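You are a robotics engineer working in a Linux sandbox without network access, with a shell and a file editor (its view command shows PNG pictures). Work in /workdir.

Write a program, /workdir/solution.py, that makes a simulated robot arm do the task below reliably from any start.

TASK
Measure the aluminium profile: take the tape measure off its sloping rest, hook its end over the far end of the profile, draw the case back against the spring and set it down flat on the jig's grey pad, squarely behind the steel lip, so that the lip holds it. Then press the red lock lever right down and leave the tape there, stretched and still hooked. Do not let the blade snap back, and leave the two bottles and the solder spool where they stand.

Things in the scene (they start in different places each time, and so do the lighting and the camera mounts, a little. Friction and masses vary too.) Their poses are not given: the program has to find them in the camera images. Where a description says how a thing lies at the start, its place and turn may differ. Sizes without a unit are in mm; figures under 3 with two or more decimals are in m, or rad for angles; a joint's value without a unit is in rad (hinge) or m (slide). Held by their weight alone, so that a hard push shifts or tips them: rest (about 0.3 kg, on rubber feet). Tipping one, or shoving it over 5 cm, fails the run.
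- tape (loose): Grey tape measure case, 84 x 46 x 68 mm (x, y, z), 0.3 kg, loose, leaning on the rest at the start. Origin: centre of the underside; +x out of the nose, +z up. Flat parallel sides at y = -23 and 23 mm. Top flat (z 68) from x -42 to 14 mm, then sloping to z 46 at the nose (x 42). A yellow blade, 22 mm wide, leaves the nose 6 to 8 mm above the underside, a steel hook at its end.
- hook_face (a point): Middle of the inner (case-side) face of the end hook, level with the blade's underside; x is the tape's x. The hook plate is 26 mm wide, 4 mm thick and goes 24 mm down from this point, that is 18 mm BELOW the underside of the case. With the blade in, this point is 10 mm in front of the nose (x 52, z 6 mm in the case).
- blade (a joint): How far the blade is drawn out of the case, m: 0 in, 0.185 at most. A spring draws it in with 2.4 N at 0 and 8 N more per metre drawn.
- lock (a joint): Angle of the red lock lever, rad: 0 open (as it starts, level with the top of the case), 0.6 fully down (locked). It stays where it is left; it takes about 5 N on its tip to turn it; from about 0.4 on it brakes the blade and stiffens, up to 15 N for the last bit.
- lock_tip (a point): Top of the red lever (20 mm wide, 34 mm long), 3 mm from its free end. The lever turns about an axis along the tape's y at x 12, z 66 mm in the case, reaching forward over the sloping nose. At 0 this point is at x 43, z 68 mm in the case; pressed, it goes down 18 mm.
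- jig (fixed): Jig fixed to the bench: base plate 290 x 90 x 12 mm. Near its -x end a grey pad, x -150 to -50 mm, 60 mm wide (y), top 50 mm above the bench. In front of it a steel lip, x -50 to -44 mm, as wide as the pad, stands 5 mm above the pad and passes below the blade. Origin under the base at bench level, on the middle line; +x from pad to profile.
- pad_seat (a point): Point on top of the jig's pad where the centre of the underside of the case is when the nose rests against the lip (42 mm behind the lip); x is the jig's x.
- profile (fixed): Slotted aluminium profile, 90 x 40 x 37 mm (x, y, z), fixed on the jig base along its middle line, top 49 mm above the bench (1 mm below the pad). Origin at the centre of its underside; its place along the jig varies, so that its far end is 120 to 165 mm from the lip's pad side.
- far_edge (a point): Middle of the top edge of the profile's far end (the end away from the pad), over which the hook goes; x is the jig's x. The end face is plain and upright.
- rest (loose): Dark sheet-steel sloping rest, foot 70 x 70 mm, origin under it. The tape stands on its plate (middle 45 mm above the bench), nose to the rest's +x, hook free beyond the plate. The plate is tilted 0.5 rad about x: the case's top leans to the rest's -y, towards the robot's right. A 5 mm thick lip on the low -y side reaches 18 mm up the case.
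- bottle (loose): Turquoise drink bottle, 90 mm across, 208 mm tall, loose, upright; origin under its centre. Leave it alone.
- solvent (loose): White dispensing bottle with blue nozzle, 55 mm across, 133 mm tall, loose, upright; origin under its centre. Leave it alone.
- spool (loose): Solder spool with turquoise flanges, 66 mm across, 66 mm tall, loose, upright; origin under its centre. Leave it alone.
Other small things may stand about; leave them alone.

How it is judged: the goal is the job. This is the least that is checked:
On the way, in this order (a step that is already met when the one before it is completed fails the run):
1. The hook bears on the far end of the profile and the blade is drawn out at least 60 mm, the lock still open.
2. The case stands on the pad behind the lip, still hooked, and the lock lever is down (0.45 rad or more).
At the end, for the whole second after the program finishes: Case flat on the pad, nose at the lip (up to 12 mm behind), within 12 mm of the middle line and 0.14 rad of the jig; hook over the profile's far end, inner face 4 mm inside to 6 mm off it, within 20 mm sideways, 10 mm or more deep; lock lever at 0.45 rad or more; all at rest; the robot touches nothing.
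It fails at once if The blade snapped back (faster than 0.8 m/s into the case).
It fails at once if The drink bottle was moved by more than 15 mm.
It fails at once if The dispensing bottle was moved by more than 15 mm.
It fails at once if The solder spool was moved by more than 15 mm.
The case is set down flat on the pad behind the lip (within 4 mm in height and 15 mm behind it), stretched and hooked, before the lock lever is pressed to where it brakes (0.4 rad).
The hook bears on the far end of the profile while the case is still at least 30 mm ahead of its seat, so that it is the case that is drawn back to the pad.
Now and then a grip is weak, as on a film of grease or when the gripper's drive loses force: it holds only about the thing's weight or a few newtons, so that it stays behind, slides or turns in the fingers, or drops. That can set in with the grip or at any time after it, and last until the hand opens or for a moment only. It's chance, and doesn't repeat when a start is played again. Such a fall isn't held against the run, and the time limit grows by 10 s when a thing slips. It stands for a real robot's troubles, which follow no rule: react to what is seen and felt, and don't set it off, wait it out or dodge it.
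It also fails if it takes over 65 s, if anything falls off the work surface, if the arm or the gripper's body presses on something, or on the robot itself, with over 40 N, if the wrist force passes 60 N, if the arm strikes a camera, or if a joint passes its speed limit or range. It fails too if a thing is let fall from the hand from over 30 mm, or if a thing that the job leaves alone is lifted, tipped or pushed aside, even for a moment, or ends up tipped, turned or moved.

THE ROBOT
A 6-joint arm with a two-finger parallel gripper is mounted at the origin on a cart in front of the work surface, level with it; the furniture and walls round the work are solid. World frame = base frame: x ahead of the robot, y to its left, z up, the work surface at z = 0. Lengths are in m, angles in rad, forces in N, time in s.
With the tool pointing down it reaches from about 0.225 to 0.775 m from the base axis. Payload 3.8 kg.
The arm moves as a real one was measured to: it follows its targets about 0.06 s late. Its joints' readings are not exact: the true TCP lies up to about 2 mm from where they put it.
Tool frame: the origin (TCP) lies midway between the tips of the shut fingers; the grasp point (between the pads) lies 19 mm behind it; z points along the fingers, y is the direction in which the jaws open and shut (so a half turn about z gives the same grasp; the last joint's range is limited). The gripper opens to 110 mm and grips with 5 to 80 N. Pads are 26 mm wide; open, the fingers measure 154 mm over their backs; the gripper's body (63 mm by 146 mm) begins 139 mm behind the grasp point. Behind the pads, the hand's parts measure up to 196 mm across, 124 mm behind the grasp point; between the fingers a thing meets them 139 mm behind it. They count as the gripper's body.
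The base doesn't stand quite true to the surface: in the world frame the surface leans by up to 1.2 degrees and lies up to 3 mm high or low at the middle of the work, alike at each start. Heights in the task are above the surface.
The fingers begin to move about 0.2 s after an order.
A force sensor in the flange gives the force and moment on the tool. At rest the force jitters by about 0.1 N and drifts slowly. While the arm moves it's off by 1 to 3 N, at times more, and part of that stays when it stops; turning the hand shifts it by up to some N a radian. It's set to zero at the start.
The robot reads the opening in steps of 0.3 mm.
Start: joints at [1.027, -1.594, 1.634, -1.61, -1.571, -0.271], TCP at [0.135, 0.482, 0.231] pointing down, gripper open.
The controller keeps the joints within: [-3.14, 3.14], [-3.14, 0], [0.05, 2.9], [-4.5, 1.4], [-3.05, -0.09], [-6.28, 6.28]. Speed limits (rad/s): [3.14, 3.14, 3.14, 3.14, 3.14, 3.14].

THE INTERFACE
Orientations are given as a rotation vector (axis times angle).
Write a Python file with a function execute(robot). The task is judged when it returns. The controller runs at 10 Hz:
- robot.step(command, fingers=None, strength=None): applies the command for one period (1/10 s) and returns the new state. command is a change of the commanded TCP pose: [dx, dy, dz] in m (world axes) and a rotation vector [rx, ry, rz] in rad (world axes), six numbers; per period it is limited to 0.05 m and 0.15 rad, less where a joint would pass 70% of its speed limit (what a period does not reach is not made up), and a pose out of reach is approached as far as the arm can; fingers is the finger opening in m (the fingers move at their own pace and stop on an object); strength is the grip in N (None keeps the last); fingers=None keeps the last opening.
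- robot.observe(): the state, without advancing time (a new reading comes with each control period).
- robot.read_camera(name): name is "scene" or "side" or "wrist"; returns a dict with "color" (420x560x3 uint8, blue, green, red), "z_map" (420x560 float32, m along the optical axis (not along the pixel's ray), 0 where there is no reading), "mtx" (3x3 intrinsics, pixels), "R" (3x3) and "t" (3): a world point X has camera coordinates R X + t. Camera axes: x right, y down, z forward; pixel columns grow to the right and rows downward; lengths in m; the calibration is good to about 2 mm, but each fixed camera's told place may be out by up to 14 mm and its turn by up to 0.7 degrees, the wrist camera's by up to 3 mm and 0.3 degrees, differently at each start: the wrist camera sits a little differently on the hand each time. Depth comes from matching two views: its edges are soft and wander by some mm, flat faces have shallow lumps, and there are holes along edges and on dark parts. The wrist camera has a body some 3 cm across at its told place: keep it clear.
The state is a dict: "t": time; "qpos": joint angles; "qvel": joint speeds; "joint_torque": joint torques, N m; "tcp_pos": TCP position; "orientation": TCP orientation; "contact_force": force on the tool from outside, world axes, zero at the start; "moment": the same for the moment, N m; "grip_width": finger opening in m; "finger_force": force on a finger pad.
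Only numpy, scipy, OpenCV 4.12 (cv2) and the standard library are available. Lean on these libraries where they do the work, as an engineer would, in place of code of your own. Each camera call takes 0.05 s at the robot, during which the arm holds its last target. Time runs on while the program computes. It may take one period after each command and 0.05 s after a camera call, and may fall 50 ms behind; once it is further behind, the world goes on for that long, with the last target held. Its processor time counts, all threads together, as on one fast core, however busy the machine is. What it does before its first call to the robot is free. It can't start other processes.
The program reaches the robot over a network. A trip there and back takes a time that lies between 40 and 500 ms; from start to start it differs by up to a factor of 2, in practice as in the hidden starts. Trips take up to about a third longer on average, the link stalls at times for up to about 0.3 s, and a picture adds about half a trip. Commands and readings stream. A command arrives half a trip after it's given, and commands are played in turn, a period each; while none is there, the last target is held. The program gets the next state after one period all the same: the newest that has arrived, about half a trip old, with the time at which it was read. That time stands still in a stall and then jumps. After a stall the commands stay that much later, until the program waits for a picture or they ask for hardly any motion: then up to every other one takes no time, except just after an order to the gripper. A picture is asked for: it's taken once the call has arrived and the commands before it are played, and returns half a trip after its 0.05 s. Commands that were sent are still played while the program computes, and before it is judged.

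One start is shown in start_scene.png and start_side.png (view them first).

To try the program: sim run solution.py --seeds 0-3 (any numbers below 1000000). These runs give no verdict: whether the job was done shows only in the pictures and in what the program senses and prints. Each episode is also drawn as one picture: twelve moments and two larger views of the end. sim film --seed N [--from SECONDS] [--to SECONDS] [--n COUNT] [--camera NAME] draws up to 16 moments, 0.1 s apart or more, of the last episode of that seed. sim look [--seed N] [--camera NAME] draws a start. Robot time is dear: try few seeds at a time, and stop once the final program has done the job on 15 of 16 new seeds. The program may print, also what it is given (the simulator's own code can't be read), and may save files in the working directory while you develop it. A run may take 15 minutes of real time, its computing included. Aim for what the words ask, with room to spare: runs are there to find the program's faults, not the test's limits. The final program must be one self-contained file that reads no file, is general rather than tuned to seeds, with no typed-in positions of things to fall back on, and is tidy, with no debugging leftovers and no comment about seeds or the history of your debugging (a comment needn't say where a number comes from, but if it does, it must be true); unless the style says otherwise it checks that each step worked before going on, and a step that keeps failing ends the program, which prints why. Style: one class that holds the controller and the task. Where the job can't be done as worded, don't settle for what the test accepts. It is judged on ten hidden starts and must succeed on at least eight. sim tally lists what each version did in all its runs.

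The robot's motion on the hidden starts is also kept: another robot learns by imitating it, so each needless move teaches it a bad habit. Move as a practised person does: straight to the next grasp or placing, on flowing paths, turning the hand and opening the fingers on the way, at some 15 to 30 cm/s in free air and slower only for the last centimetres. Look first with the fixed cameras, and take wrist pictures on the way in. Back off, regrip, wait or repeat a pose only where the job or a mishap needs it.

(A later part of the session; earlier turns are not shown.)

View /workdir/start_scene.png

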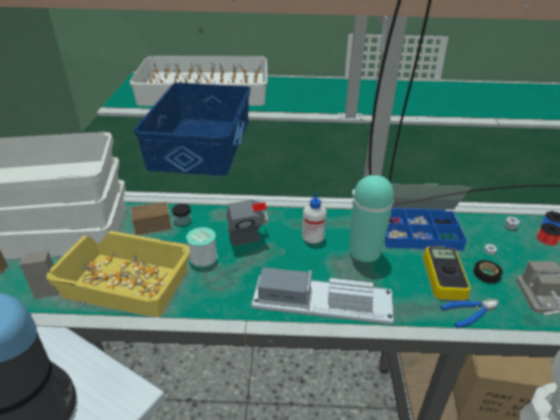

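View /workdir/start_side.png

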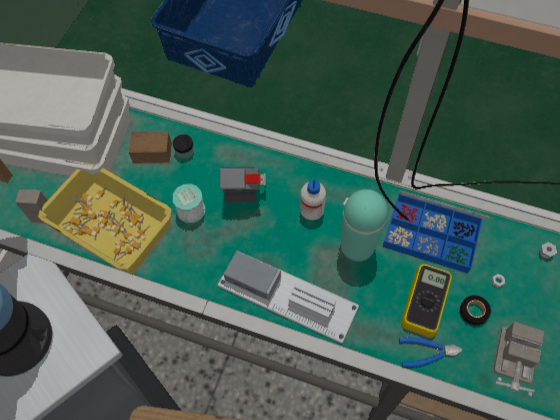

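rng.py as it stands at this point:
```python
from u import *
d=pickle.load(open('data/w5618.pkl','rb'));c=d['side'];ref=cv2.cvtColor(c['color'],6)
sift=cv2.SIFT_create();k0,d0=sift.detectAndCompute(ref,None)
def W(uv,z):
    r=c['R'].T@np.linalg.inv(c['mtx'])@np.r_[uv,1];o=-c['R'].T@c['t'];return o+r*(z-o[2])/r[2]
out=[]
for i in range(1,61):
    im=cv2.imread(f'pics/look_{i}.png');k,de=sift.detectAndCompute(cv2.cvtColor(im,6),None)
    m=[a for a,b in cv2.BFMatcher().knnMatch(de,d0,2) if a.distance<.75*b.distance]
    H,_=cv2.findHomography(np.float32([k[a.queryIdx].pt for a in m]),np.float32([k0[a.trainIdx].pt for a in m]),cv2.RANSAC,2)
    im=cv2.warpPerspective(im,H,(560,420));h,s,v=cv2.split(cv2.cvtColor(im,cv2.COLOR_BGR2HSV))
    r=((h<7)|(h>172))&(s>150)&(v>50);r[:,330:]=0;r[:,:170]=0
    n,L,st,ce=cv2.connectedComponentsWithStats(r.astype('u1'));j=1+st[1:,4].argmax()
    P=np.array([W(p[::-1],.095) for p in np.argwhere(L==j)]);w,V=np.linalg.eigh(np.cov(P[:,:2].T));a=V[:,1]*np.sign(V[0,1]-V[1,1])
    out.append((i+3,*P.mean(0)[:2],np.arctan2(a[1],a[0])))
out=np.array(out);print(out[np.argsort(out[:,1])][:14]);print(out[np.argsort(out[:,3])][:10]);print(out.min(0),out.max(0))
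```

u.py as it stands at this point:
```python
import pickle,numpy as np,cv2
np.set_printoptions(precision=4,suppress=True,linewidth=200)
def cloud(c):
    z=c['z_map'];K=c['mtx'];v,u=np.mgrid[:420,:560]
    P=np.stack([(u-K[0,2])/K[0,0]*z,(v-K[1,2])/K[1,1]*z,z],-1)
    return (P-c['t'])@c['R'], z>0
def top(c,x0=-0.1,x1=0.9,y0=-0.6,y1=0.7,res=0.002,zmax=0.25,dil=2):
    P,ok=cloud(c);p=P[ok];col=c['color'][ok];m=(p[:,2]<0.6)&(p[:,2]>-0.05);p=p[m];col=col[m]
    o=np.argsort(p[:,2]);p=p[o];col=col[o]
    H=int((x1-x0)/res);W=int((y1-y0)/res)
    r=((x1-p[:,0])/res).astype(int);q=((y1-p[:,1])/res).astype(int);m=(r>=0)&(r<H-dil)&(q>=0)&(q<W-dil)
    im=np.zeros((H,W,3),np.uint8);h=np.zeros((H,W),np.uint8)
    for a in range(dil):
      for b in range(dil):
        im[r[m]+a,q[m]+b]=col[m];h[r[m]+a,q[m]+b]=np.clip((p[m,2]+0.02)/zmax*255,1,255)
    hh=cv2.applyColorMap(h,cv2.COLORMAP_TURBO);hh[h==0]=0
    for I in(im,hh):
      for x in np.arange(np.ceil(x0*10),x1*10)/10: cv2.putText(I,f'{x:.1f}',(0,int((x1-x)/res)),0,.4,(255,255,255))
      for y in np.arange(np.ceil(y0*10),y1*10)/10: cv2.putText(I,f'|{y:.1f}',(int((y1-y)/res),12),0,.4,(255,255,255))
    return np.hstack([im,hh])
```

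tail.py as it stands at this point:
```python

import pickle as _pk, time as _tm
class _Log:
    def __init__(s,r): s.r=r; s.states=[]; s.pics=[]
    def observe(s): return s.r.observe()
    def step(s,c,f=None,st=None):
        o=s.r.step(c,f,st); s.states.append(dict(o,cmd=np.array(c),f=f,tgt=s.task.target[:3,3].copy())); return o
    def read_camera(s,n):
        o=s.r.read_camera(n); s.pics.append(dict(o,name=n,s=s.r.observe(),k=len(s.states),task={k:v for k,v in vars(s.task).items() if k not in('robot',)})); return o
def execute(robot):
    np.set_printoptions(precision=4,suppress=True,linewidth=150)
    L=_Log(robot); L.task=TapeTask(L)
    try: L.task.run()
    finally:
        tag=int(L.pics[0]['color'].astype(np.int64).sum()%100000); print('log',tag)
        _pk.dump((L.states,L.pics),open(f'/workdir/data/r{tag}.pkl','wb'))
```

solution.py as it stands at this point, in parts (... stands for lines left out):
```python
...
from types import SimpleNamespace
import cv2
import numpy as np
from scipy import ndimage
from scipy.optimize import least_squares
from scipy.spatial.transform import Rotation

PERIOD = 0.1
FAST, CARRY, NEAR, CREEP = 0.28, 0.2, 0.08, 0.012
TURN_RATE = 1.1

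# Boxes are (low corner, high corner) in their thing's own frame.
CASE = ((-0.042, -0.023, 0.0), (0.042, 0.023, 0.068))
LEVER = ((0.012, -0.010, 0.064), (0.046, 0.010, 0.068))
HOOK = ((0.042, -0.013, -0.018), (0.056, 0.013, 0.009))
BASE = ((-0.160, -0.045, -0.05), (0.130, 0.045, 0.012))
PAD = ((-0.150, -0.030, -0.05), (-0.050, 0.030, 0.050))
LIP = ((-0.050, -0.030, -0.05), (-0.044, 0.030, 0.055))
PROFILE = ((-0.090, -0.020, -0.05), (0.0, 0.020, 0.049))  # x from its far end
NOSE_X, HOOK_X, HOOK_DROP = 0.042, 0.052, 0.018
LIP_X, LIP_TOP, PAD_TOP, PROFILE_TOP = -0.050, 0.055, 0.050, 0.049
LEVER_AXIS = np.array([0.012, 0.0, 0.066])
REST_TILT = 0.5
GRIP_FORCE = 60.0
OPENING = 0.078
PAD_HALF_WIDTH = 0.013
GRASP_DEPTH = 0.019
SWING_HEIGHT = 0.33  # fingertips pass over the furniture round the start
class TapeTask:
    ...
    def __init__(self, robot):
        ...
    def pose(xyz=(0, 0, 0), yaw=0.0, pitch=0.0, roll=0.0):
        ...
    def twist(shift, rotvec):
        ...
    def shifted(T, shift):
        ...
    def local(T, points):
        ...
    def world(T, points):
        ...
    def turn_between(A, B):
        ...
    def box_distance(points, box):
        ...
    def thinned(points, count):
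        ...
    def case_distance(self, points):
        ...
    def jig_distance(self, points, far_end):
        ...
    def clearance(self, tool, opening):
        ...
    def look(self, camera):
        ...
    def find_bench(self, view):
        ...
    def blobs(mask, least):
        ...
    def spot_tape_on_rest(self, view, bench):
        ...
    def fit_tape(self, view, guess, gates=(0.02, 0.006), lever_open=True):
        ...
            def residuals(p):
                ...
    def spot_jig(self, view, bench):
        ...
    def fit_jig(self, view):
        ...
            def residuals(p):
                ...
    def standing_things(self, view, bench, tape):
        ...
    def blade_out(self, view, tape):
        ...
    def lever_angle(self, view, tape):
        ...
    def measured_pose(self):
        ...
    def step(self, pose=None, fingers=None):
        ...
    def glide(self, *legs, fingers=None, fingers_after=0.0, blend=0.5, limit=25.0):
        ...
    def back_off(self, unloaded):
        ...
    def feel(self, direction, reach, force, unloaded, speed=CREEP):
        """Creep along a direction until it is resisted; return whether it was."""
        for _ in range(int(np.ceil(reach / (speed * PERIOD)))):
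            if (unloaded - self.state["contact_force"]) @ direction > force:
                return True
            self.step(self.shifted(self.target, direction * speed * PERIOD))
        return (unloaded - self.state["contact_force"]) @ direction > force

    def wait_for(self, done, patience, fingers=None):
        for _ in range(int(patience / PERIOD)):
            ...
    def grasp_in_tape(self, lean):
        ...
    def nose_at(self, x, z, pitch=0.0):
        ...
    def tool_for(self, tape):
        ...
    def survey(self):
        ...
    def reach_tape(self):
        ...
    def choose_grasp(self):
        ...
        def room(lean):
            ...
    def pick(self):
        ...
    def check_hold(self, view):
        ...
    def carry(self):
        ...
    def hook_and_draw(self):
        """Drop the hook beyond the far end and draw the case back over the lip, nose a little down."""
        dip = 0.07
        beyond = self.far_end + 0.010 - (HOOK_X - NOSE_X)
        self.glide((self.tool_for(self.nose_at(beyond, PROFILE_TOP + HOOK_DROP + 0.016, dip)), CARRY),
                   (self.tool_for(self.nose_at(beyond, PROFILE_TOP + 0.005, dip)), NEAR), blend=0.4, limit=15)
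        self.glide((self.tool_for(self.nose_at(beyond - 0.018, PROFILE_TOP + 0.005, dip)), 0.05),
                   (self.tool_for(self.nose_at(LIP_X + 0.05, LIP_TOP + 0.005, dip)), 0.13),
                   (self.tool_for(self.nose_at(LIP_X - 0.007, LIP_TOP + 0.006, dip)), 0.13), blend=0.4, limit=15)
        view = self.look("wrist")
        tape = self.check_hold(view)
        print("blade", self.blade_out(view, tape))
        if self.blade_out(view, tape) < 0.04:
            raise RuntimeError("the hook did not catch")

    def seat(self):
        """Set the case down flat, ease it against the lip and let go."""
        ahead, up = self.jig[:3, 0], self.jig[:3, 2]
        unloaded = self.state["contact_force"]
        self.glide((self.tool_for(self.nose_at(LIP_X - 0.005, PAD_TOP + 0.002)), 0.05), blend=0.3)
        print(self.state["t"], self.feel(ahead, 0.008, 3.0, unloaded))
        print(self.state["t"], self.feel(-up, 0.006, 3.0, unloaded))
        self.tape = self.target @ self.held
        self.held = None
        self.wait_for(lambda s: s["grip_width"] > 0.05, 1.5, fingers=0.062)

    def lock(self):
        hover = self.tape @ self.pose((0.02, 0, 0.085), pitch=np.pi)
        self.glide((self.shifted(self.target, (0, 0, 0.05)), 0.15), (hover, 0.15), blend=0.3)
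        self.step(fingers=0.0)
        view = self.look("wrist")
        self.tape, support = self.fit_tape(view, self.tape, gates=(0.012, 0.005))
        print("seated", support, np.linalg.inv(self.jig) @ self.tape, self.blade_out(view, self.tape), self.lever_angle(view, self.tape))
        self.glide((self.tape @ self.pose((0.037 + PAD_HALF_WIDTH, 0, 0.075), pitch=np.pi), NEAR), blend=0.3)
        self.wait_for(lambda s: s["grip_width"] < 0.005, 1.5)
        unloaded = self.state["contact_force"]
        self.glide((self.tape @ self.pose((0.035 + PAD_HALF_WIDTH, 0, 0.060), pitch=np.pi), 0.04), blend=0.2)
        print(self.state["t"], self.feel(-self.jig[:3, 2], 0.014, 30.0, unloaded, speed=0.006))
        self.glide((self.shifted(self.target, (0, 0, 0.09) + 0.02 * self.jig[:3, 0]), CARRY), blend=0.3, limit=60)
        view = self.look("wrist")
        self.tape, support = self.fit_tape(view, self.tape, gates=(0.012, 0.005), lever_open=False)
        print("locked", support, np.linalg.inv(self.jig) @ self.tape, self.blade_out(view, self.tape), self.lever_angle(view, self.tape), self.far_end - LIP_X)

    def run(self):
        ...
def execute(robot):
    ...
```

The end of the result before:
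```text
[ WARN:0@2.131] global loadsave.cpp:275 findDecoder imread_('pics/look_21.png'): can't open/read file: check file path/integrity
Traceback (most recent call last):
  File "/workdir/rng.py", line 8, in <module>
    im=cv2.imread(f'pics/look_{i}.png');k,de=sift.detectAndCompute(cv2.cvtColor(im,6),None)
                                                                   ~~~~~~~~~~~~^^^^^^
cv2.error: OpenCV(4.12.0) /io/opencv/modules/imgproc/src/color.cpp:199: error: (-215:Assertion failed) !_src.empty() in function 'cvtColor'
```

```bash
cd /workdir; sim look --seed 24 --camera side; ls pics | grep -c look; sed -i 's/range(1,61)/range(1,21)/' rng.py; python3 rng.py
```

```text
picture: /workdir/pics/look_62.png
61
[[14.      0.5002 -0.0929 -0.6694]
 [16.      0.5087 -0.0911 -0.7568]
 [22.      0.5177 -0.1045 -0.899 ]
 [ 5.      0.5248 -0.0675 -1.305 ]
 [ 8.      0.5366 -0.1242 -0.8937]
 [11.      0.5447 -0.0435 -0.5723]
 [12.      0.5622 -0.0407 -0.6445]
 [10.      0.5636 -0.0514 -0.4151]
 [ 7.      0.5671 -0.0426 -0.5915]
 [ 9.      0.5763 -0.0169 -0.4909]
 [23.      0.5788 -0.0784 -1.0121]
 [21.      0.5821 -0.0029 -0.4267]
 [ 6.      0.5954 -0.1001 -0.132 ]
 [15.      0.6003  0.0162 -0.0522]]
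[[ 5.      0.5248 -0.0675 -1.305 ]
 [23.      0.5788 -0.0784 -1.0121]
 [22.      0.5177 -0.1045 -0.899 ]
 [ 8.      0.5366 -0.1242 -0.8937]
 [16.      0.5087 -0.0911 -0.7568]
 [14.      0.5002 -0.0929 -0.6694]
 [12.      0.5622 -0.0407 -0.6445]
 [ 7.      0.5671 -0.0426 -0.5915]
 [11.      0.5447 -0.0435 -0.5723]
 [ 9.      0.5763 -0.0169 -0.4909]]
[ 4.      0.5002 -0.1306 -1.305 ] [23.      0.6651  0.0162  0.0009]
```

```bash
cd /workdir; ls pics | grep look | sort -V | tr '\n' ' '; sed -i 's/range(1,21)/list(range(1,21))+list(range(22,62))/' rng.py; python3 rng.py; cat solution.py tail.py > dev.py; sim run dev.py --seeds 4-5
```

```text
look_1.png look_2.png look_3.png look_4.png look_5.png look_6.png look_7.png look_8.png look_9.png look_10.png look_11.png look_12.png look_13.png look_14.png look_15.png look_16.png look_17.png look_18.png look_19.png look_20.png look_22.png look_23.png look_24.png look_25.png look_26.png look_27.png look_28.png look_29.png look_30.png look_31.png look_32.png look_33.png look_34.png look_35.png look_36.png look_37.png look_38.png look_39.png look_40.png look_41.png look_42.png look_43.png look_44.png look_45.png look_46.png look_47.png look_48.png look_49.png look_50.png look_51.png look_52.png look_53.png look_54.png look_55.png look_56.png look_57.png look_58.png look_59.png look_60.png look_61.png look_62.png [[14.      0.5002 -0.0929 -0.6694]
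 [16.      0.5087 -0.0911 -0.7568]
 [22.      0.5177 -0.1045 -0.899 ]
 [61.      0.5213 -0.0739 -1.3334]
 [38.      0.5216 -0.1475 -0.6813]
 [ 5.      0.5248 -0.0675 -1.305 ]
 [41.      0.5251 -0.0415 -1.1112]
 [ 8.      0.5366 -0.1242 -0.8937]
 [43.      0.537  -0.0213 -0.2896]
 [36.      0.5445 -0.1013 -0.9551]
 [11.      0.5447 -0.0435 -0.5723]
 [48.      0.5476 -0.0956 -0.6793]
 [32.      0.5535 -0.0746 -0.1618]
 [59.      0.5543 -0.0983 -0.6812]]
[[61.      0.5213 -0.0739 -1.3334]
 [ 5.      0.5248 -0.0675 -1.305 ]
 [41.      0.5251 -0.0415 -1.1112]
 [25.      0.5545 -0.0945 -1.0708]
 [23.      0.5788 -0.0784 -1.0121]
 [36.      0.5445 -0.1013 -0.9551]
 [22.      0.5177 -0.1045 -0.899 ]
 [55.      0.6299 -0.0678 -0.896 ]
 [ 8.      0.5366 -0.1242 -0.8937]
 [47.      0.5659 -0.0032 -0.8131]]
[ 4.      0.5002 -0.1475 -1.3334] [64.      0.6665  0.0461  0.2649]
seed 4: ran (19.61 s, 0.05 s of it while the program computed)
  peaks (forces smoothed over 0.04 s; joint_speed as a share of its limit): {'wrist_N': 32.33, 'joint_speed': 0.35}
  printed:
    grasp (0.0185, -0.15)
    hold 0.9861538461538462 0.00043009293303963544 0.011860650999780915
    hold 0.9892307692307692 0.0006705738277295784 0.009402256022293613
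    blade 0.10211044707684855
    12.575 True
    12.975 True
    seated 0.9769230769230769 [[ 1.     -0.0055 -0.0049 -0.0934]
     [ 0.0055  1.     -0.0056  0.0006]
     [ 0.0049  0.0056  1.      0.0497]
     [ 0.      0.      0.      1.    ]] 0.1281506846484541 -0.010424858731267465
    15.9083 True
    Stopped: the lock lever is not in view
    log 5101
seed 5: ran (19.22 s, 0.05 s of it while the program computed)
  peaks (forces smoothed over 0.04 s; joint_speed as a share of its limit): {'wrist_N': 34.01, 'joint_speed': 0.31}
  printed:
    grasp (0.02, 0.0)
    hold 0.98 0.0016486204453583318 0.0046832686391179035
    hold 0.9876923076923076 0.0006497008490535613 0.026254164184540026
    blade 0.09004487876077077
    12.0667 True
    12.475 True
    seated 0.9861538461538462 [[ 1.     -0.0012 -0.0048 -0.0932]
     [ 0.0012  1.      0.0019 -0.0005]
     [ 0.0048 -0.0019  1.      0.0503]
     [ 0.      0.      0.      1.    ]] 0.11049478825166936 -0.002722355470410869
    15.6333 True
    Stopped: the lock lever is not in view
    log 3417
seed 4 drawn, picture: /workdir/pics/film_11_4.png
seed 5 drawn, picture: /workdir/pics/film_11_5.png
2 run
```

View /workdir/pics/film_11_4.png

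```bash
cd /workdir; cat > tr.py <<'E'
from u import *
import sys
st,pics=pickle.load(open(f'data/r{sys.argv[1]}.pkl','rb'));t0=float(sys.argv[2]);t1=float(sys.argv[3]) if len(sys.argv)>3 else 99
ks={p['k'] for p in pics}
for i,s in enumerate(st):
    if t0<=s['t']<=t1:
        if i in ks: print('--pic')
        print(f"{s['t']:.2f}",(s['tcp_pos']*1000).round(1),((s['tgt']-s['tcp_pos'])*1000).round(1),s['contact_force'].round(1),s['moment'].round(2),f"{s['grip_width']*1000:.1f} {s['finger_force']:.0f}",s['f'] if s['f'] is not None else '')
I=[p['color'] for p in pics]
while len(I)%3: I.append(I[0]*0)
cv2.imwrite('pics/a.png',np.vstack([np.hstack(I[k:k+3]) for k in range(0,len(I),3)]))
print('q2 min',min(s['qpos'][1] for s in st))
E
python3 tr.py 5101 4
```

View /workdir/pics/a.png

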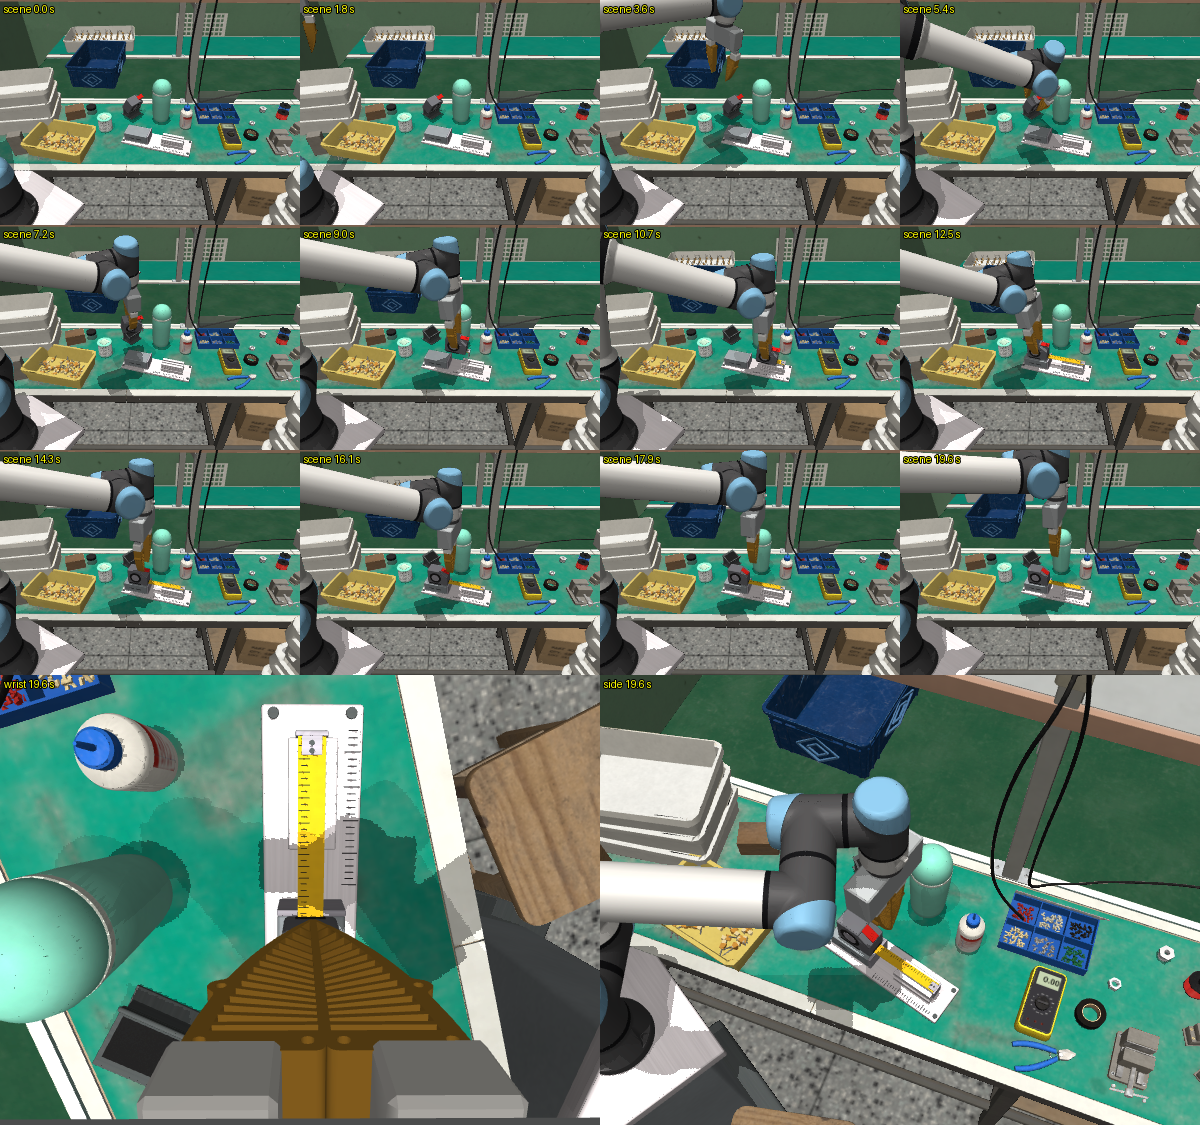

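```text
--pic
4.38 [607.3 -74.4 199.2] [-0. -0.  0.] [0.6 3.4 0.6] [-0.47  0.11  0.03] 78.0 0 0.078
4.48 [607.4 -74.2 198.3] [-0.1 -0.1  0.1] [0.8 3.8 1.4] [-0.38  0.09  0.02] 78.0 0 0.078
4.58 [608.1 -73.2 193.2] [-0.3 -0.  -0.6] [1.3 4.7 2.4] [-0.32  0.06  0.02] 78.0 0 0.078
4.68 [609.1 -70.8 180.4] [-0.3  0.1 -1.7] [1.6 2.9 1.8] [-0.49  0.2   0.02] 78.0 0 0.078
4.78 [610.3 -67.5 162.2] [-0.1  0.3 -2.2] [0.4 1.8 3. ] [-0.75  0.39  0.04] 78.0 0 0.078
4.88 [611.6 -64.  142.7] [ 0.1  0.4 -2.2] [0.2 2.5 1. ] [-1.03  0.58  0.06] 78.0 0 0.078
4.98 [613.  -60.5 124.7] [ 0.3  0.6 -1.9] [-0.9  1.5 -0.5] [-1.3   0.75  0.06] 78.0 0 0.078
5.08 [614.8 -56.7 109.9] [ 0.4  0.7 -1.4] [ 0.1  3.3 -0.4] [-1.3   0.76  0.06] 78.0 0 0.078
5.18 [617.1 -52.7  98. ] [ 0.4  0.7 -1.1] [0.4 2.3 0.4] [-1.17  0.68  0.03] 78.0 0 0.078
5.28 [619.5 -48.5  87. ] [ 0.3  0.6 -1.2] [0.4 2.9 0.8] [-1.13  0.66  0.04] 78.0 0 0.078
5.38 [621.6 -44.8  77.1] [ 0.3  0.5 -1.2] [-0.   3.1 -0.3] [-1.14  0.66  0.04] 78.0 0 0.078
5.48 [623.  -42.3  70.4] [ 0.3  0.3 -0.8] [ 1.   2.6 -0.7] [-1.17  0.65  0.04] 78.0 0 0.078
5.58 [623.5 -41.3  67.7] [ 0.2 -0.  -0.1] [0.8 3.1 0.4] [-1.15  0.65  0.04] 78.0 0 0.078
5.68 [623.7 -41.2  67.3] [ 0.  -0.   0.1] [0.3 2.8 0.5] [-1.14  0.67  0.04] 78.0 0 0.0
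5.78 [623.7 -41.2  67.4] [ 0. -0.  0.] [0.3 2.7 0.5] [-1.13  0.67  0.04] 78.0 0 0.0
5.88 [623.7 -41.2  67.4] [ 0. -0.  0.] [0.2 2.7 0.5] [-1.13  0.66  0.05] 71.3 0 0.0
5.98 [623.8 -41.1  67.6] [-0.1 -0.1 -0.1] [0.1 4.7 1.1] [-0.5   0.66  0.25] 43.8 60 0.0
6.08 [623.8 -41.   67.6] [-0.1 -0.2 -0.1] [1.1 4.2 0.7] [-0.67  0.45  0.1 ] 43.8 60 
6.18 [623.6 -41.   67.7] [ 0.1 -0.2  0.1] [ 1.1  3.9 -3.3] [-1.27  0.8   0.1 ] 43.8 60 
6.28 [623.3 -41.1  70.1] [ 0.4 -0.1  0.6] [-0.2  2.4 -4.8] [-1.82  1.06  0.04] 43.8 60 
6.38 [623.3 -41.2  76.9] [ 0.4 -0.1  1.3] [ 0.9  2.3 -5.3] [-1.81  1.06  0.04] 43.8 60 
6.48 [623.3 -41.2  88.4] [ 0.4 -0.   1.9] [ 0.1  2.6 -4.6] [-1.72  0.99  0.03] 43.8 60 
6.58 [623.1 -41.5 101.2] [0.2 0.  3.4] [ 1.2  3.3 -4.1] [-1.57  0.84 -0.  ] 43.8 60 
6.68 [620.8 -43.  115.1] [0.  0.1 2. ] [ 1.5  2.8 -3. ] [-1.48  0.71 -0.04] 43.8 60 
6.78 [614.8 -46.6 124.2] [-0.5 -0.3  1.6] [ 1.9  3.1 -3.8] [-1.37  0.7  -0.03] 43.8 60 
6.88 [604.6 -52.7 129.4] [-1.  -0.6  1.1] [ 2.1  4.  -2.8] [-1.28  0.87  0.02] 43.8 60 
6.98 [592.1 -60.  132.3] [-1.2 -0.9  0.8] [ 2.9  3.5 -2.7] [-1.12  0.98  0.06] 43.8 60 
7.08 [579.  -67.8 134.6] [-1.2 -1.   0.7] [ 1.4  3.5 -4.1] [-0.9   0.99  0.07] 43.8 60 
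7.18 [565.9 -75.6 136.9] [-1.2 -1.   0.7] [ 2.   3.3 -3.2] [-0.66  0.94  0.08] 43.8 60 
7.28 [552.8 -83.5 139.2] [-1.2 -1.1  0.7] [ 2.6  4.  -2.8] [-0.43  0.86  0.09] 43.8 60 
7.38 [539.7 -91.4 141.5] [-1.2 -1.   0.6] [ 1.8  3.4 -3.2] [-0.22  0.75  0.09] 43.8 60 
7.48 [526.6 -99.2 143.7] [-1.2 -1.1  0.7] [ 1.7  4.  -2.6] [0.01 0.67 0.09] 43.8 60 
7.58 [ 513.5 -107.   146. ] [-1.2 -1.1  0.7] [ 2.   3.9 -3.3] [0.19 0.54 0.08] 43.8 60 
7.68 [ 501.2 -114.5  148.2] [-1.3 -1.2  0.7] [ 3.   4.1 -2.7] [0.31 0.48 0.05] 43.8 60 
7.78 [ 491.9 -120.   149.9] [-1.8 -1.4  0.7] [ 2.7  2.8 -3.6] [0.4  0.45 0.04] 43.8 60 
7.88 [ 485.3 -124.1  151.1] [-0.6 -0.7  0.4] [ 4.3  3.8 -3.4] [0.47 0.28 0.05] 43.8 60 
7.98 [ 483.  -125.5  151.5] [-0.1 -0.4  0.4] [ 3.2  4.5 -3.9] [0.56 0.16 0.06] 43.8 60 
--pic
8.23 [ 482.5 -125.9  151.5] [ 0.2 -0.1  0.4] [ 3.6  4.5 -3.9] [0.65 0.08 0.09] 43.8 60 
8.33 [ 482.8 -126.7  151.3] [ 0.2 -0.1  0.4] [ 2.8  6.6 -3.4] [0.96 0.15 0.09] 43.8 60 
8.43 [ 484.2 -131.6  150. ] [ 0.3 -0.6  0.2] [ 1.7  7.4 -3.1] [1.19 0.23 0.1 ] 43.8 60 
8.53 [ 487.5 -143.7  147. ] [ 0.5 -1.8 -0.2] [ 1.1  5.6 -3.7] [0.93 0.17 0.09] 43.8 60 
8.63 [ 492.2 -161.   142.5] [ 0.7 -2.4 -0.3] [ 2.4  3.7 -4.4] [0.58 0.1  0.08] 43.8 60 
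8.73 [ 497.2 -179.7  137.7] [ 0.7 -2.4 -0.3] [ 3.1  4.2 -4. ] [0.5  0.09 0.07] 43.8 60 
8.83 [ 502.2 -198.5  132.8] [ 0.7 -2.4 -0.2] [ 2.9  4.9 -4. ] [0.46 0.09 0.06] 43.8 60 
8.93 [ 507.3 -217.2  127.9] [ 0.7 -2.4 -0.2] [ 3.8  4.8 -3.6] [0.45 0.09 0.07] 43.8 60 
9.03 [ 512.3 -236.   123.1] [ 0.7 -2.4 -0.2] [ 3.   4.  -3.6] [0.43 0.08 0.06] 43.8 60 
9.13 [ 517.4 -254.7  118.3] [ 0.7 -2.4 -0.2] [ 3.3  3.2 -2.4] [0.4  0.08 0.08] 43.8 60 
9.23 [ 522.4 -273.3  113.4] [ 0.8 -2.4 -0.2] [ 3.7  2.4 -3.5] [0.23 0.04 0.07] 43.8 60 
9.33 [ 526.9 -290.   108.2] [ 0.7 -2.3 -0.2] [ 3.9  1.9 -2.7] [-0.13 -0.04  0.06] 43.8 60 
9.43 [ 529.8 -300.8  102. ] [ 0.6 -1.3 -0.3] [ 3.2  1.9 -3.4] [-0.17 -0.06  0.05] 43.8 60 
9.53 [ 530.8 -304.4   95.2] [ 0.4 -0.5 -1. ] [ 3.8  2.7 -3.1] [ 0.18 -0.02  0.07] 43.8 60 
9.63 [ 531.1 -304.9   86.9] [ 0.3 -0.1 -0.5] [ 3.8  3.8 -3.4] [0.34 0.03 0.07] 43.8 60 
9.73 [ 531.1 -304.6   80.6] [ 0.3 -0.3 -0.3] [ 3.   3.3 -4.2] [0.35 0.04 0.07] 43.8 60 
9.83 [ 531.1 -304.5   77.1] [ 0.3 -0.3  0.1] [ 3.6  3.4 -4.1] [0.34 0.02 0.07] 43.8 60 
9.93 [ 531.2 -304.5   76.2] [ 0.3 -0.3  0.4] [ 3.2  3.6 -3.2] [0.34 0.03 0.07] 43.8 60 
10.03 [ 531.2 -304.5   76.2] [ 0.2 -0.2  0.4] [ 3.1  3.6 -3.2] [0.33 0.05 0.06] 43.8 60 
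10.13 [ 531.1 -304.3   76.2] [ 0.2 -0.2  0.4] [ 3.1  3.1 -3.2] [0.26 0.02 0.07] 43.8 60 
10.23 [ 530.8 -303.    76.2] [ 0.2 -0.1  0.4] [ 3.3  3.4 -3.5] [0.19 0.01 0.07] 43.8 60 
10.33 [ 530.  -299.9   76.2] [0.2 0.1 0.5] [ 2.7  2.7 -3.8] [0.24 0.05 0.06] 43.8 60 
10.43 [ 528.9 -295.4   76.4] [0.1 0.3 0.4] [ 2.8  3.1 -3.7] [0.25 0.04 0.05] 43.8 60 
10.53 [ 527.6 -290.1   76.7] [0.  0.7 0.3] [ 3.8 -0.4 -4.3] [-0.79 -0.25  0.02] 43.8 60 
10.62 [ 525.7 -282.9   77.3] [-0.3  1.9  0.3] [ 3.7 -0.9 -3.6] [-0.88 -0.19  0.02] 43.8 60 
10.73 [ 522.8 -271.3   78.3] [-0.1  1.6  0.3] [ 3.4 -1.  -4.1] [-0.84 -0.04 -0.03] 43.8 60 
10.83 [ 519.7 -258.9   79.4] [-0.2  1.7  0.4] [ 4.  -0.1 -4.4] [-0.75 -0.06 -0.03] 43.8 60 
10.93 [ 516.6 -246.3   80.7] [-0.2  1.7  0.3] [ 4.1  0.7 -4.3] [-0.73 -0.11 -0.01] 43.8 60 
11.03 [ 513.7 -234.8   81.8] [-0.5  2.8  0.4] [ 3.8  0.6 -3.4] [-0.77 -0.13 -0.01] 43.8 60 
11.13 [ 510.3 -221.2   83. ] [-0.2  1.7  0.3] [ 3.6  0.4 -3.3] [-0.83 -0.08 -0.04] 43.8 60 
11.23 [ 507.2 -208.7   83.9] [-0.2  1.8  0.3] [ 3.2  0.  -3.4] [-0.9  -0.04 -0.07] 43.8 60 
11.33 [ 504.1 -196.4   84.6] [-0.3  2.1  0.2] [ 3.6  0.1 -3.6] [-0.88 -0.19 -0.07] 43.8 60 
11.43 [ 501.2 -184.7   85.1] [-0.5  3.   0.2] [ 3.6 -0.1 -3.7] [-1.08 -0.15 -0.06] 43.8 60 
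11.53 [ 498.5 -173.4   85.5] [-0.8  3.9  0.2] [ 3.8  0.1 -4.4] [-1.02 -0.2  -0.04] 43.8 60 
11.63 [ 495.7 -162.4   85.9] [-0.4  2.3  0.1] [ 3.7  1.  -3.9] [-0.81 -0.14 -0.04] 43.8 60 
11.73 [ 494.4 -157.    86.2] [-0.2  1.3 -0. ] [ 4.   1.1 -3.3] [-0.89 -0.2  -0.03] 43.8 60 
11.83 [ 494.1 -155.5   86.2] [-0.   0.5 -0. ] [ 4.2 -0.2 -3.2] [-1.05 -0.33  0.01] 43.8 60 
--pic
12.07 [ 494.  -155.4   86.2] [0.  0.4 0. ] [ 4.4  0.  -3.2] [-1.02 -0.35  0.03] 43.8 60 
12.18 [ 494.  -155.5   85.8] [-0.   0.5  0.1] [ 4.3 -0.3 -2.6] [-1.03 -0.35  0.03] 43.8 60 
12.28 [ 494.  -155.5   83.5] [-0.1  0.5 -0.2] [ 5.   0.  -2.8] [-0.86 -0.49  0.13] 43.8 60 
12.38 [ 493.7 -155.4   79.3] [-0.   0.4 -0.5] [ 4.5  0.5 -2.8] [-0.7  -0.38  0.1 ] 43.8 60 
12.47 [ 493.4 -155.2   75.9] [ 0.1  0.3 -0.6] [ 4.3  0.9 -3.6] [-0.61 -0.38  0.11] 43.8 60 
12.57 [ 493.3 -155.1   74.3] [ 0.1  0.2 -0. ] [ 4.4  0.9 -3.5] [-0.59 -0.36  0.11] 43.8 60 
12.68 [ 493.4 -155.2   74.2] [0.1 0.3 0.1] [ 4.2  1.1 -3.3] [-0.52 -0.28  0.07] 43.8 60 
12.78 [ 493.6 -156.2   74.2] [0.1 0.1 0.1] [ 4.2  0.5 -3.5] [-0.57 -0.31  0.08] 43.8 60 
12.88 [ 493.9 -157.4   74.2] [0.1 0.1 0.1] [ 4.4  0.8 -3.7] [-0.53 -0.36  0.13] 43.8 60 
12.97 [ 494.1 -157.9   73.9] [ 0.3 -0.5  0.3] [ 1.7  8.4 -1.3] [ 1.99  0.5  -0.12] 43.8 60 
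13.07 [ 494.2 -158.3   73.6] [ 0.4 -1.3  0.6] [ 0.7 12.6 -0.2] [ 3.34  0.88 -0.16] 43.8 60 
13.18 [ 494.4 -158.3   72.8] [ 0.3 -1.2  0.2] [-3.4 17.4 12.6] [ 4.17  2.24 -0.32] 43.8 60 
13.28 [ 494.6 -158.2   72.3] [ 0.  -1.3 -0.5] [-7.8 22.7 23.8] [ 5.13  3.62 -0.49] 43.8 60 0.062
13.38 [ 494.6 -158.2   72.3] [ 0.  -1.3 -0.5] [-7.7 21.7 22.3] [ 4.94  3.61 -0.52] 43.8 60 0.062
13.47 [ 494.8 -158.8   72.3] [-0.1 -0.8 -0.4] [3.1 2.5 0.2] [0.12 0.07 0.07] 50.7 0 0.062
13.57 [ 494.6 -159.5   71.9] [-0.  -0.1 -0.1] [ 3.   3.9 -0.4] [0.4  0.06 0.08] 60.6 0 
13.68 [ 494.5 -159.5   73. ] [ 0.1 -0.1 -0.1] [ 2.7  4.4 -1.8] [0.45 0.06 0.08] 61.9 0 
13.77 [ 494.5 -159.4   78.8] [ 0.2 -0.1  1.6] [ 2.5  3.4 -2.4] [0.41 0.03 0.07] 61.9 0 
13.88 [ 494.5 -159.5   92.5] [ 0.1 -0.   1.8] [ 2.7  4.1 -1.5] [0.45 0.07 0.07] 61.9 0 
13.97 [ 494.8 -159.9  107.2] [-0.   0.   1.9] [2.1 7.1 1.2] [0.8  0.14 0.08] 61.9 0 
14.07 [ 495.8 -163.6  119.3] [-0.  -0.7  1.6] [3.1 8.5 0.8] [0.85 0.14 0.08] 61.9 0 
14.18 [ 498.1 -172.5  126.4] [ 0.1 -1.6  0.6] [4.  1.9 1.3] [-0.19 -0.08  0.06] 61.9 0 
14.27 [ 499.4 -178.9  128.9] [ 0.1 -0.9  0.2] [3.9 1.  0.2] [-0.36 -0.17  0.06] 61.9 0 
14.38 [ 499.7 -180.8  129.3] [-0.   0.4  0.1] [3.  3.5 0.1] [-0.01 -0.08  0.06] 61.9 0 0.0
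--pic
14.61 [ 499.7 -180.5  129.3] [-0.   0.1  0. ] [3.2 4.  0.3] [ 0.08 -0.07  0.05] 45.1 0 
14.70 [ 499.9 -181.   129.1] [-0.   0.1  0. ] [2.6 4.9 0.2] [ 0.21 -0.05  0.06] 11.7 0 
14.80 [ 500.8 -184.3  128. ] [ 0.  -0.3 -0.2] [3.  4.2 1. ] [ 0.22 -0.05  0.06] 1.3 0 
14.91 [ 502.6 -191.1  125.4] [ 0.  -0.2 -0.1] [ 3.3  3.7 -0.5] [ 0.08 -0.05  0.05] 0.5 0 
15.01 [ 504.5 -198.3  122.8] [ 0.1 -0.3 -0.1] [3.1 3.2 0.1] [ 0.01 -0.06  0.06] 0.5 0 
15.11 [ 506.1 -204.3  120.5] [ 0.2 -0.5 -0.2] [ 3.1  3.1 -0.4] [-0.09 -0.09  0.05] 0.5 0 
15.21 [ 506.8 -207.1  119.4] [ 0.2 -0.3 -0.1] [ 3.5  3.2 -0.1] [-0.06 -0.08  0.06] 0.5 0 
15.30 [ 507.  -207.7  119.2] [0.  0.  0.1] [ 3.2  4.1 -0.2] [ 0.04 -0.06  0.05] 0.5 0 
15.41 [ 507.  -207.7  119.2] [0. 0. 0.] [3.  3.9 0.4] [ 0.05 -0.05  0.06] 0.5 0 
15.51 [ 507.1 -207.6  118.6] [-0.1 -0.  -0. ] [3.1 3.7 0.6] [ 0.05 -0.06  0.06] 0.5 0 
15.60 [ 507.1 -207.3  116. ] [-0.1  0.1 -0.7] [3.1 3.9 0.9] [ 0.04 -0.06  0.05] 0.5 0 
15.71 [ 507.1 -206.8  112.1] [-0.2  0.3 -0.8] [2.3 1.9 5.4] [-0.25  0.13  0.06] 0.5 2 
15.81 [ 507.1 -206.5  108.3] [-0.2  0.5 -1. ] [2.2 1.6 5.2] [-0.53  0.07  0.06] 0.5 3 
15.91 [ 507.  -206.   105.4] [-0.2  0.5 -0.9] [3.  1.8 4.3] [-0.45 -0.01  0.06] 0.5 2 
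15.98 [ 507.  -205.9  104.7] [-0.2  0.4 -0.5] [2.8 1.9 4.6] [-0.4  -0.    0.05] 0.5 2 
16.10 [ 507.  -205.9  104.2] [-0.2  0.4 -0.6] [2.4 2.1 4.9] [-0.28  0.08  0.06] 0.5 2 
16.21 [ 507.  -205.8  103.8] [-0.2  0.3 -0.7] [1.9 2.6 5.1] [-0.18  0.13  0.06] 0.5 2 
16.31 [ 507.1 -205.8  103.3] [-0.2  0.3 -0.8] [1.5 3.1 7.7] [0.13 0.34 0.06] 0.5 4 
16.41 [ 507.1 -205.7  102.9] [-0.3  0.3 -1. ] [ 0.7  4.2 10.7] [0.44 0.59 0.08] 0.5 5 
16.51 [ 507.2 -205.8  102.4] [-0.4  0.3 -1.2] [ 0.5  4.3 13.2] [0.47 0.71 0.08] 0.5 6 
16.61 [ 507.3 -205.9  102. ] [-0.5  0.4 -1.4] [ 0.6  4.1 15.3] [0.46 0.81 0.08] 0.5 7 
16.71 [ 507.4 -206.   101.6] [-0.6  0.5 -1.6] [ 0.2  4.2 17.6] [0.44 0.88 0.09] 0.5 8 
16.81 [ 507.5 -206.1  101.2] [-0.7  0.7 -1.8] [-0.3  3.8 19.8] [0.37 0.95 0.09] 0.5 9 
16.91 [ 507.6 -206.2  100.8] [-0.8  0.8 -1.9] [-0.6  3.4 21.9] [0.3  1.02 0.09] 0.5 10 
17.01 [ 507.7 -206.3  100.4] [-0.9  0.9 -2.1] [-0.8  3.3 24.2] [0.22 1.07 0.08] 0.5 12 
17.11 [ 507.8 -206.4  100. ] [-1.   1.  -2.3] [-1.1  3.1 26.2] [0.13 1.12 0.09] 0.5 13 
17.21 [ 507.9 -206.6   99.6] [-1.1  1.2 -2.5] [-1.3  2.8 28.4] [0.04 1.18 0.08] 0.5 14 
17.31 [ 508.  -206.7   99.2] [-1.2  1.3 -2.7] [-1.5  2.5 30.6] [-0.07  1.22  0.08] 0.5 15 
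17.41 [ 508.2 -206.8   98.8] [-1.3  1.5 -2.9] [-1.4  2.1 32.7] [-0.19  1.25  0.08] 0.5 16 
17.51 [ 508.1 -207.    99.1] [-1.2  1.4 -1.8] [-0.2  1.6 27.9] [-0.5   1.    0.07] 0.5 14 
17.61 [ 507.6 -207.2  103.1] [-0.1 -0.6  4. ] [ 3.4  4.5 -0.5] [ 0.26 -0.03  0.06] 0.5 0 
17.71 [ 507.7 -209.4  115.2] [ 0.7 -2.3  9.9] [ 3.5  4.1 -1.2] [ 0.08 -0.04  0.06] 0.5 0 
17.81 [ 509.  -213.7  134.1] [ 0.5 -2.3 10.5] [3.3 3.2 0.7] [ 0.05 -0.08  0.06] 0.5 0 
17.91 [ 510.1 -217.9  153.7] [ 0.5 -2.2 10.3] [ 2.9  4.7 -0.9] [ 0.06 -0.06  0.05] 0.5 0 
18.01 [ 511.1 -221.8  171.5] [ 0.3 -1.6  8.1] [3.7 3.2 0.3] [ 0.02 -0.07  0.05] 0.5 0 
18.11 [ 511.8 -224.3  182.6] [-0.1 -0.4  2.6] [4.1 3.6 0.6] [ 0.02 -0.07  0.05] 0.5 0 
q2 min -1.620468
```

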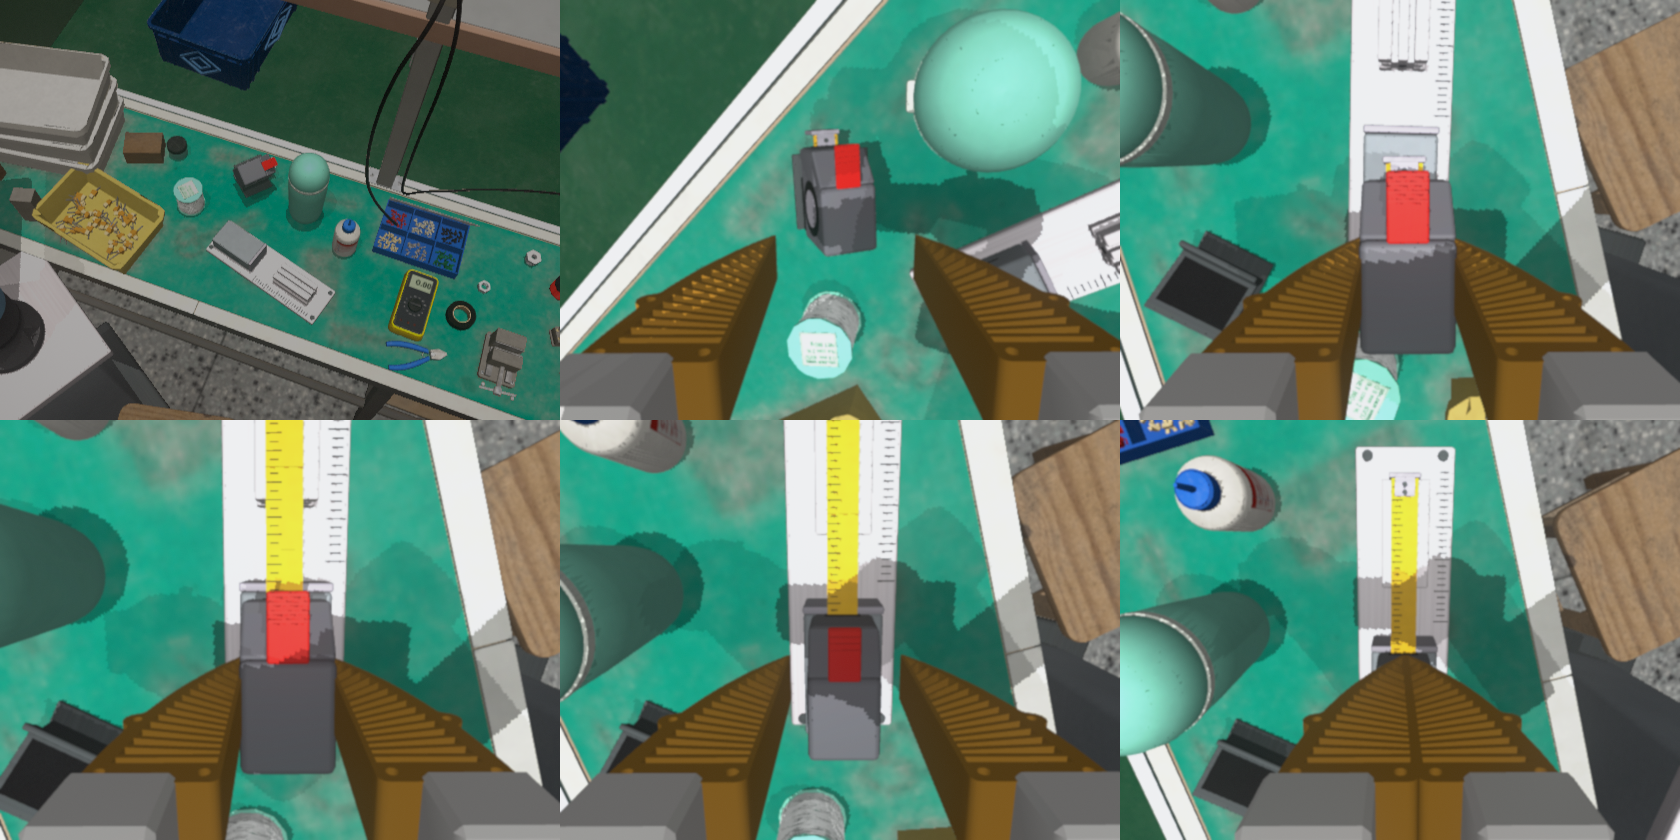

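```bash
cd /workdir; python3 - <<'E'
s=open('solution.py').read()
def rep(a,b):
    global s
    assert a in s,a
    s=s.replace(a,b)
rep('''        for _ in range(int(np.ceil(reach / (speed * PERIOD)))):
            if (unloaded - self.state["contact_force"]) @ direction > force:
                return True
            self.step(self.shifted(self.target, direction * speed * PERIOD))
        return (unloaded - self.state["contact_force"]) @ direction > force
''','''        for _ in range(int(np.ceil(reach / (speed * PERIOD)))):
            self.step(self.shifted(self.target, direction * speed * PERIOD))
            if (unloaded - self.state["contact_force"]) @ direction > force:
                overshoot = (self.target[:3, 3] - self.state["tcp_pos"]) @ direction
                self.step(self.shifted(self.target, -overshoot * direction))
                return True
        return False
''')
rep("0.08, 0.012","0.08, 0.008")
rep('''dip)), NEAR), blend=0.4, limit=15)
        self.glide((self''','''dip)), NEAR),
                   (self''')
rep('''LIP_X - 0.005, PAD_TOP + 0.002)), 0.05), blend=0.3)
''','''LIP_X - 0.004, PAD_TOP + 0.002)), 0.05), blend=0.3)
''')
rep('''        print(self.state["t"], self.feel(-up''','''        print(self.state["t"], self.feel(-up''')
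rep("self.pose((0.02, 0, 0.085), pitch=np.pi)","self.pose((0.038 + PAD_HALF_WIDTH, 0, 0.085), pitch=np.pi)")
rep('''        self.glide((self.tape @ self.pose((0.037 + PAD_HALF_WIDTH, 0, 0.075), pitch=np.pi), NEAR), blend=0.3)
''','')
rep('''self.glide((self.tape @ self.pose((0.035 + PAD_HALF_WIDTH, 0, 0.060), pitch=np.pi), 0.04), blend=0.2)''',
'''self.glide((self.tape @ self.pose((0.038 + PAD_HALF_WIDTH, 0, 0.072), pitch=np.pi), NEAR),
                   (self.tape @ self.pose((0.036 + PAD_HALF_WIDTH, 0, 0.057), pitch=np.pi), 0.04), blend=0.3)''')
rep("0.014, 30.0, unloaded, speed=0.006","0.014, 30.0, unloaded")
rep("(0, 0, 0.09) + 0.02 * self.jig[:3, 0]), CARRY), blend=0.3, limit=60","(0, 0, 0.11)), CARRY), fingers=OPENING, fingers_after=0.2, blend=0.3, limit=60")
rep('''np.linalg.inv(self.jig) @ self.tape,''','''(np.linalg.inv(self.jig) @ self.tape)[:3, 3],''')
open('solution.py','w').write(s)
t=open('tail.py').read()
t=t.replace("    try: L.task.run()\n","""    try:
        L.task.run()
        L.read_camera('side')
        if L.states[-1]['t']<15.5: L.read_camera('wrist');L.read_camera('scene')
""")
open('tail.py','w').write(t)
E
cat solution.py tail.py > dev.py; sim run dev.py --seeds 6-13
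```

```text
seed 6: ran (20.57 s, 0.05 s of it while the program computed)
  peaks (forces smoothed over 0.04 s; joint_speed as a share of its limit): {'wrist_N': 36.85, 'joint_speed': 0.37}
  printed:
    grasp (0.02, 0.0)
    hold 0.9876923076923076 0.0012030321554527543 0.0243136216256226
    hold 0.9784615384615385 0.0006312968363774406 0.009239460152404129
    blade 0.09014647882540114
    12.4167 True
    12.8167 True
    seated 0.9769230769230769 [-0.0941  0.0006  0.0497] 0.14875646623327404 -0.012226599124199294
    16.3417 True
    locked 0.972 [-0.0949  0.0019  0.0495] 0.14984831703510562 0.5418267473223463 0.16460481415056877
    log 81508
seed 7: ran (19.03 s, 0.05 s of it while the program computed)
  peaks (forces smoothed over 0.04 s; joint_speed as a share of its limit): {'wrist_N': 34.81, 'joint_speed': 0.32}
  printed:
    grasp (0.02, 0.0)
    hold 0.9876923076923076 0.0015583340987134495 0.019383743956646098
    hold 0.9876923076923076 0.00028892828548841875 0.0274830565257473
    blade 0.08930216124159324
    11.3667 True
    11.8833 True
    seated 0.9646153846153847 [-0.0947 -0.0001  0.0502] 0.13791777265368793 -0.016282586467794152
    15.4333 True
    locked 0.97 [-0.0947 -0.0009  0.0498] 0.13697346797168958 0.5360326489582591 0.1512610403406669
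    log 92862
seed 8: ran (19.38 s, 0.05 s of it while the program computed)
  peaks (forces smoothed over 0.04 s; joint_speed as a share of its limit): {'wrist_N': 36.4, 'joint_speed': 0.24}
  printed:
    grasp (0.02, 0.0)
    hold 0.9846153846153847 0.0006290007973294936 0.008853668344684535
    hold 0.9830769230769231 0.000992514163766084 0.016594642207939624
    blade 0.0904091049896277
    11.6 True
    12.1 True
    seated 0.9753846153846154 [-0.0927  0.0008  0.0493] 0.11074658048285133 -0.010698565244185332
    15.5333 True
    locked 0.964 [-0.0931 -0.0003  0.0495] 0.10842941797885469 0.46212626912094434 0.12640987774731743
    log 94907
seed 9: ran (18.42 s, 0.06 s of it while the program computed)
  peaks (forces smoothed over 0.04 s; joint_speed as a share of its limit): {'wrist_N': 30.78, 'joint_speed': 0.31}
  printed:
    grasp (np.float64(0.014741974666113784), 0.0)
    hold 0.9861538461538462 0.001416469717900456 0.01870938825137154
    hold 0.9876923076923076 0.000466520850990448 0.014357824420083754
    blade 0.09013003029457067
    11.15 True
    11.6417 True
    seated 0.9753846153846154 [-0.0929 -0.0011  0.0495] 0.13775048788410987 -0.018998089354338096
    14.8333 True
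    locked 0.976 [-0.093  -0.002   0.0494] 0.13809032052727407 0.49335840368398787 0.153825213203519
    log 75676
seed 10: ran (18.76 s, 0.12 s of it while the program computed)
  peaks (forces smoothed over 0.04 s; joint_speed as a share of its limit): {'wrist_N': 31.19, 'joint_speed': 0.32}
  printed:
    grasp (0.02, 0.0)
    hold 0.9815384615384616 0.00196797341351692 0.0031202117945202286
    hold 0.9892307692307692 0.000778314305949703 0.024698262584713023
    blade 0.08945790478544988
    11.9583 True
    12.25 True
    seated 0.9738461538461538 [-0.0942 -0.0009  0.0497] 0.1293009503228863 -0.011249328196112067
    15.4917 True
    locked 0.98 [-0.0943  0.0019  0.0494] 0.12665429264608208 0.513986927762464 0.14380801435728213
    log 24016
seed 11: ran (18.52 s)
  peaks (forces smoothed over 0.04 s; joint_speed as a share of its limit): {'wrist_N': 38.83, 'joint_speed': 0.31}
  printed:
    grasp (0.02, 0.0)
    hold 0.98 0.0012906653651998759 0.028650089520000272
    hold 0.9861538461538462 0.00023024421207008843 0.01683120726292267
    blade 0.09051047627239575
    11.4 True
    11.8 True
    seated 0.9769230769230769 [-0.0934 -0.0027  0.0498] 0.11185497215995246 -0.01115490473492322
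    15.0167 True
    locked 0.966 [-0.094  -0.0007  0.0496] 0.11695730841728141 0.5343038951961838 0.12953153549167792
    log 95466
seed 12: ran (18.84 s, 0.14 s of it while the program computed)
  peaks (forces smoothed over 0.04 s; joint_speed as a share of its limit): {'wrist_N': 33.95, 'joint_speed': 0.31}
  printed:
    grasp (0.02, 0.0)
    hold 0.9907692307692307 0.0014811863094561163 0.007291559633842614
    hold 0.9861538461538462 0.0007811120964787184 0.013639485925415641
    blade 0.09034633778257026
    11.4083 True
    11.9 True
    seated 0.9815384615384616 [-0.0924  0.0003  0.0499] 0.12225956019470047 -0.016103578041796254
    15.1667 True
    locked 0.994 [-0.0924  0.0004  0.0497] 0.1213357233747718 0.47888564423028745 0.13913394000065774
    log 26331
seed 13: ran (20.18 s, 0.16 s of it while the program computed)
  peaks (forces smoothed over 0.04 s; joint_speed as a share of its limit): {'wrist_N': 24.09, 'joint_speed': 0.38}
  printed:
    grasp (0.02, 0.0)
    hold 0.9815384615384616 0.002443422582812829 0.0122254389275198
    hold 0.98 0.0003314977599996954 0.014398027709427491
    blade 0.08988290078124911
    11.9833 True
    12.375 True
    seated 0.9692307692307692 [-0.0936 -0.001   0.0499] 0.10947798141022491 -0.019273992424225603
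    15.7583 False
    locked 0.99 [-0.0934  0.0106  0.0496] 0.10859883910808255 0.44915953494835037 0.12651579885808478
    log 98626
seed 6 drawn, picture: /workdir/pics/film_19_6.png
seed 7 drawn, picture: /workdir/pics/film_19_7.png
seed 8 drawn, picture: /workdir/pics/film_19_8.png
seed 9 drawn, picture: /workdir/pics/film_19_9.png
seed 10 drawn, picture: /workdir/pics/film_19_10.png
seed 11 drawn, picture: /workdir/pics/film_19_11.png
seed 12 drawn, picture: /workdir/pics/film_19_12.png
seed 13 drawn, picture: /workdir/pics/film_19_13.png
8 run
```

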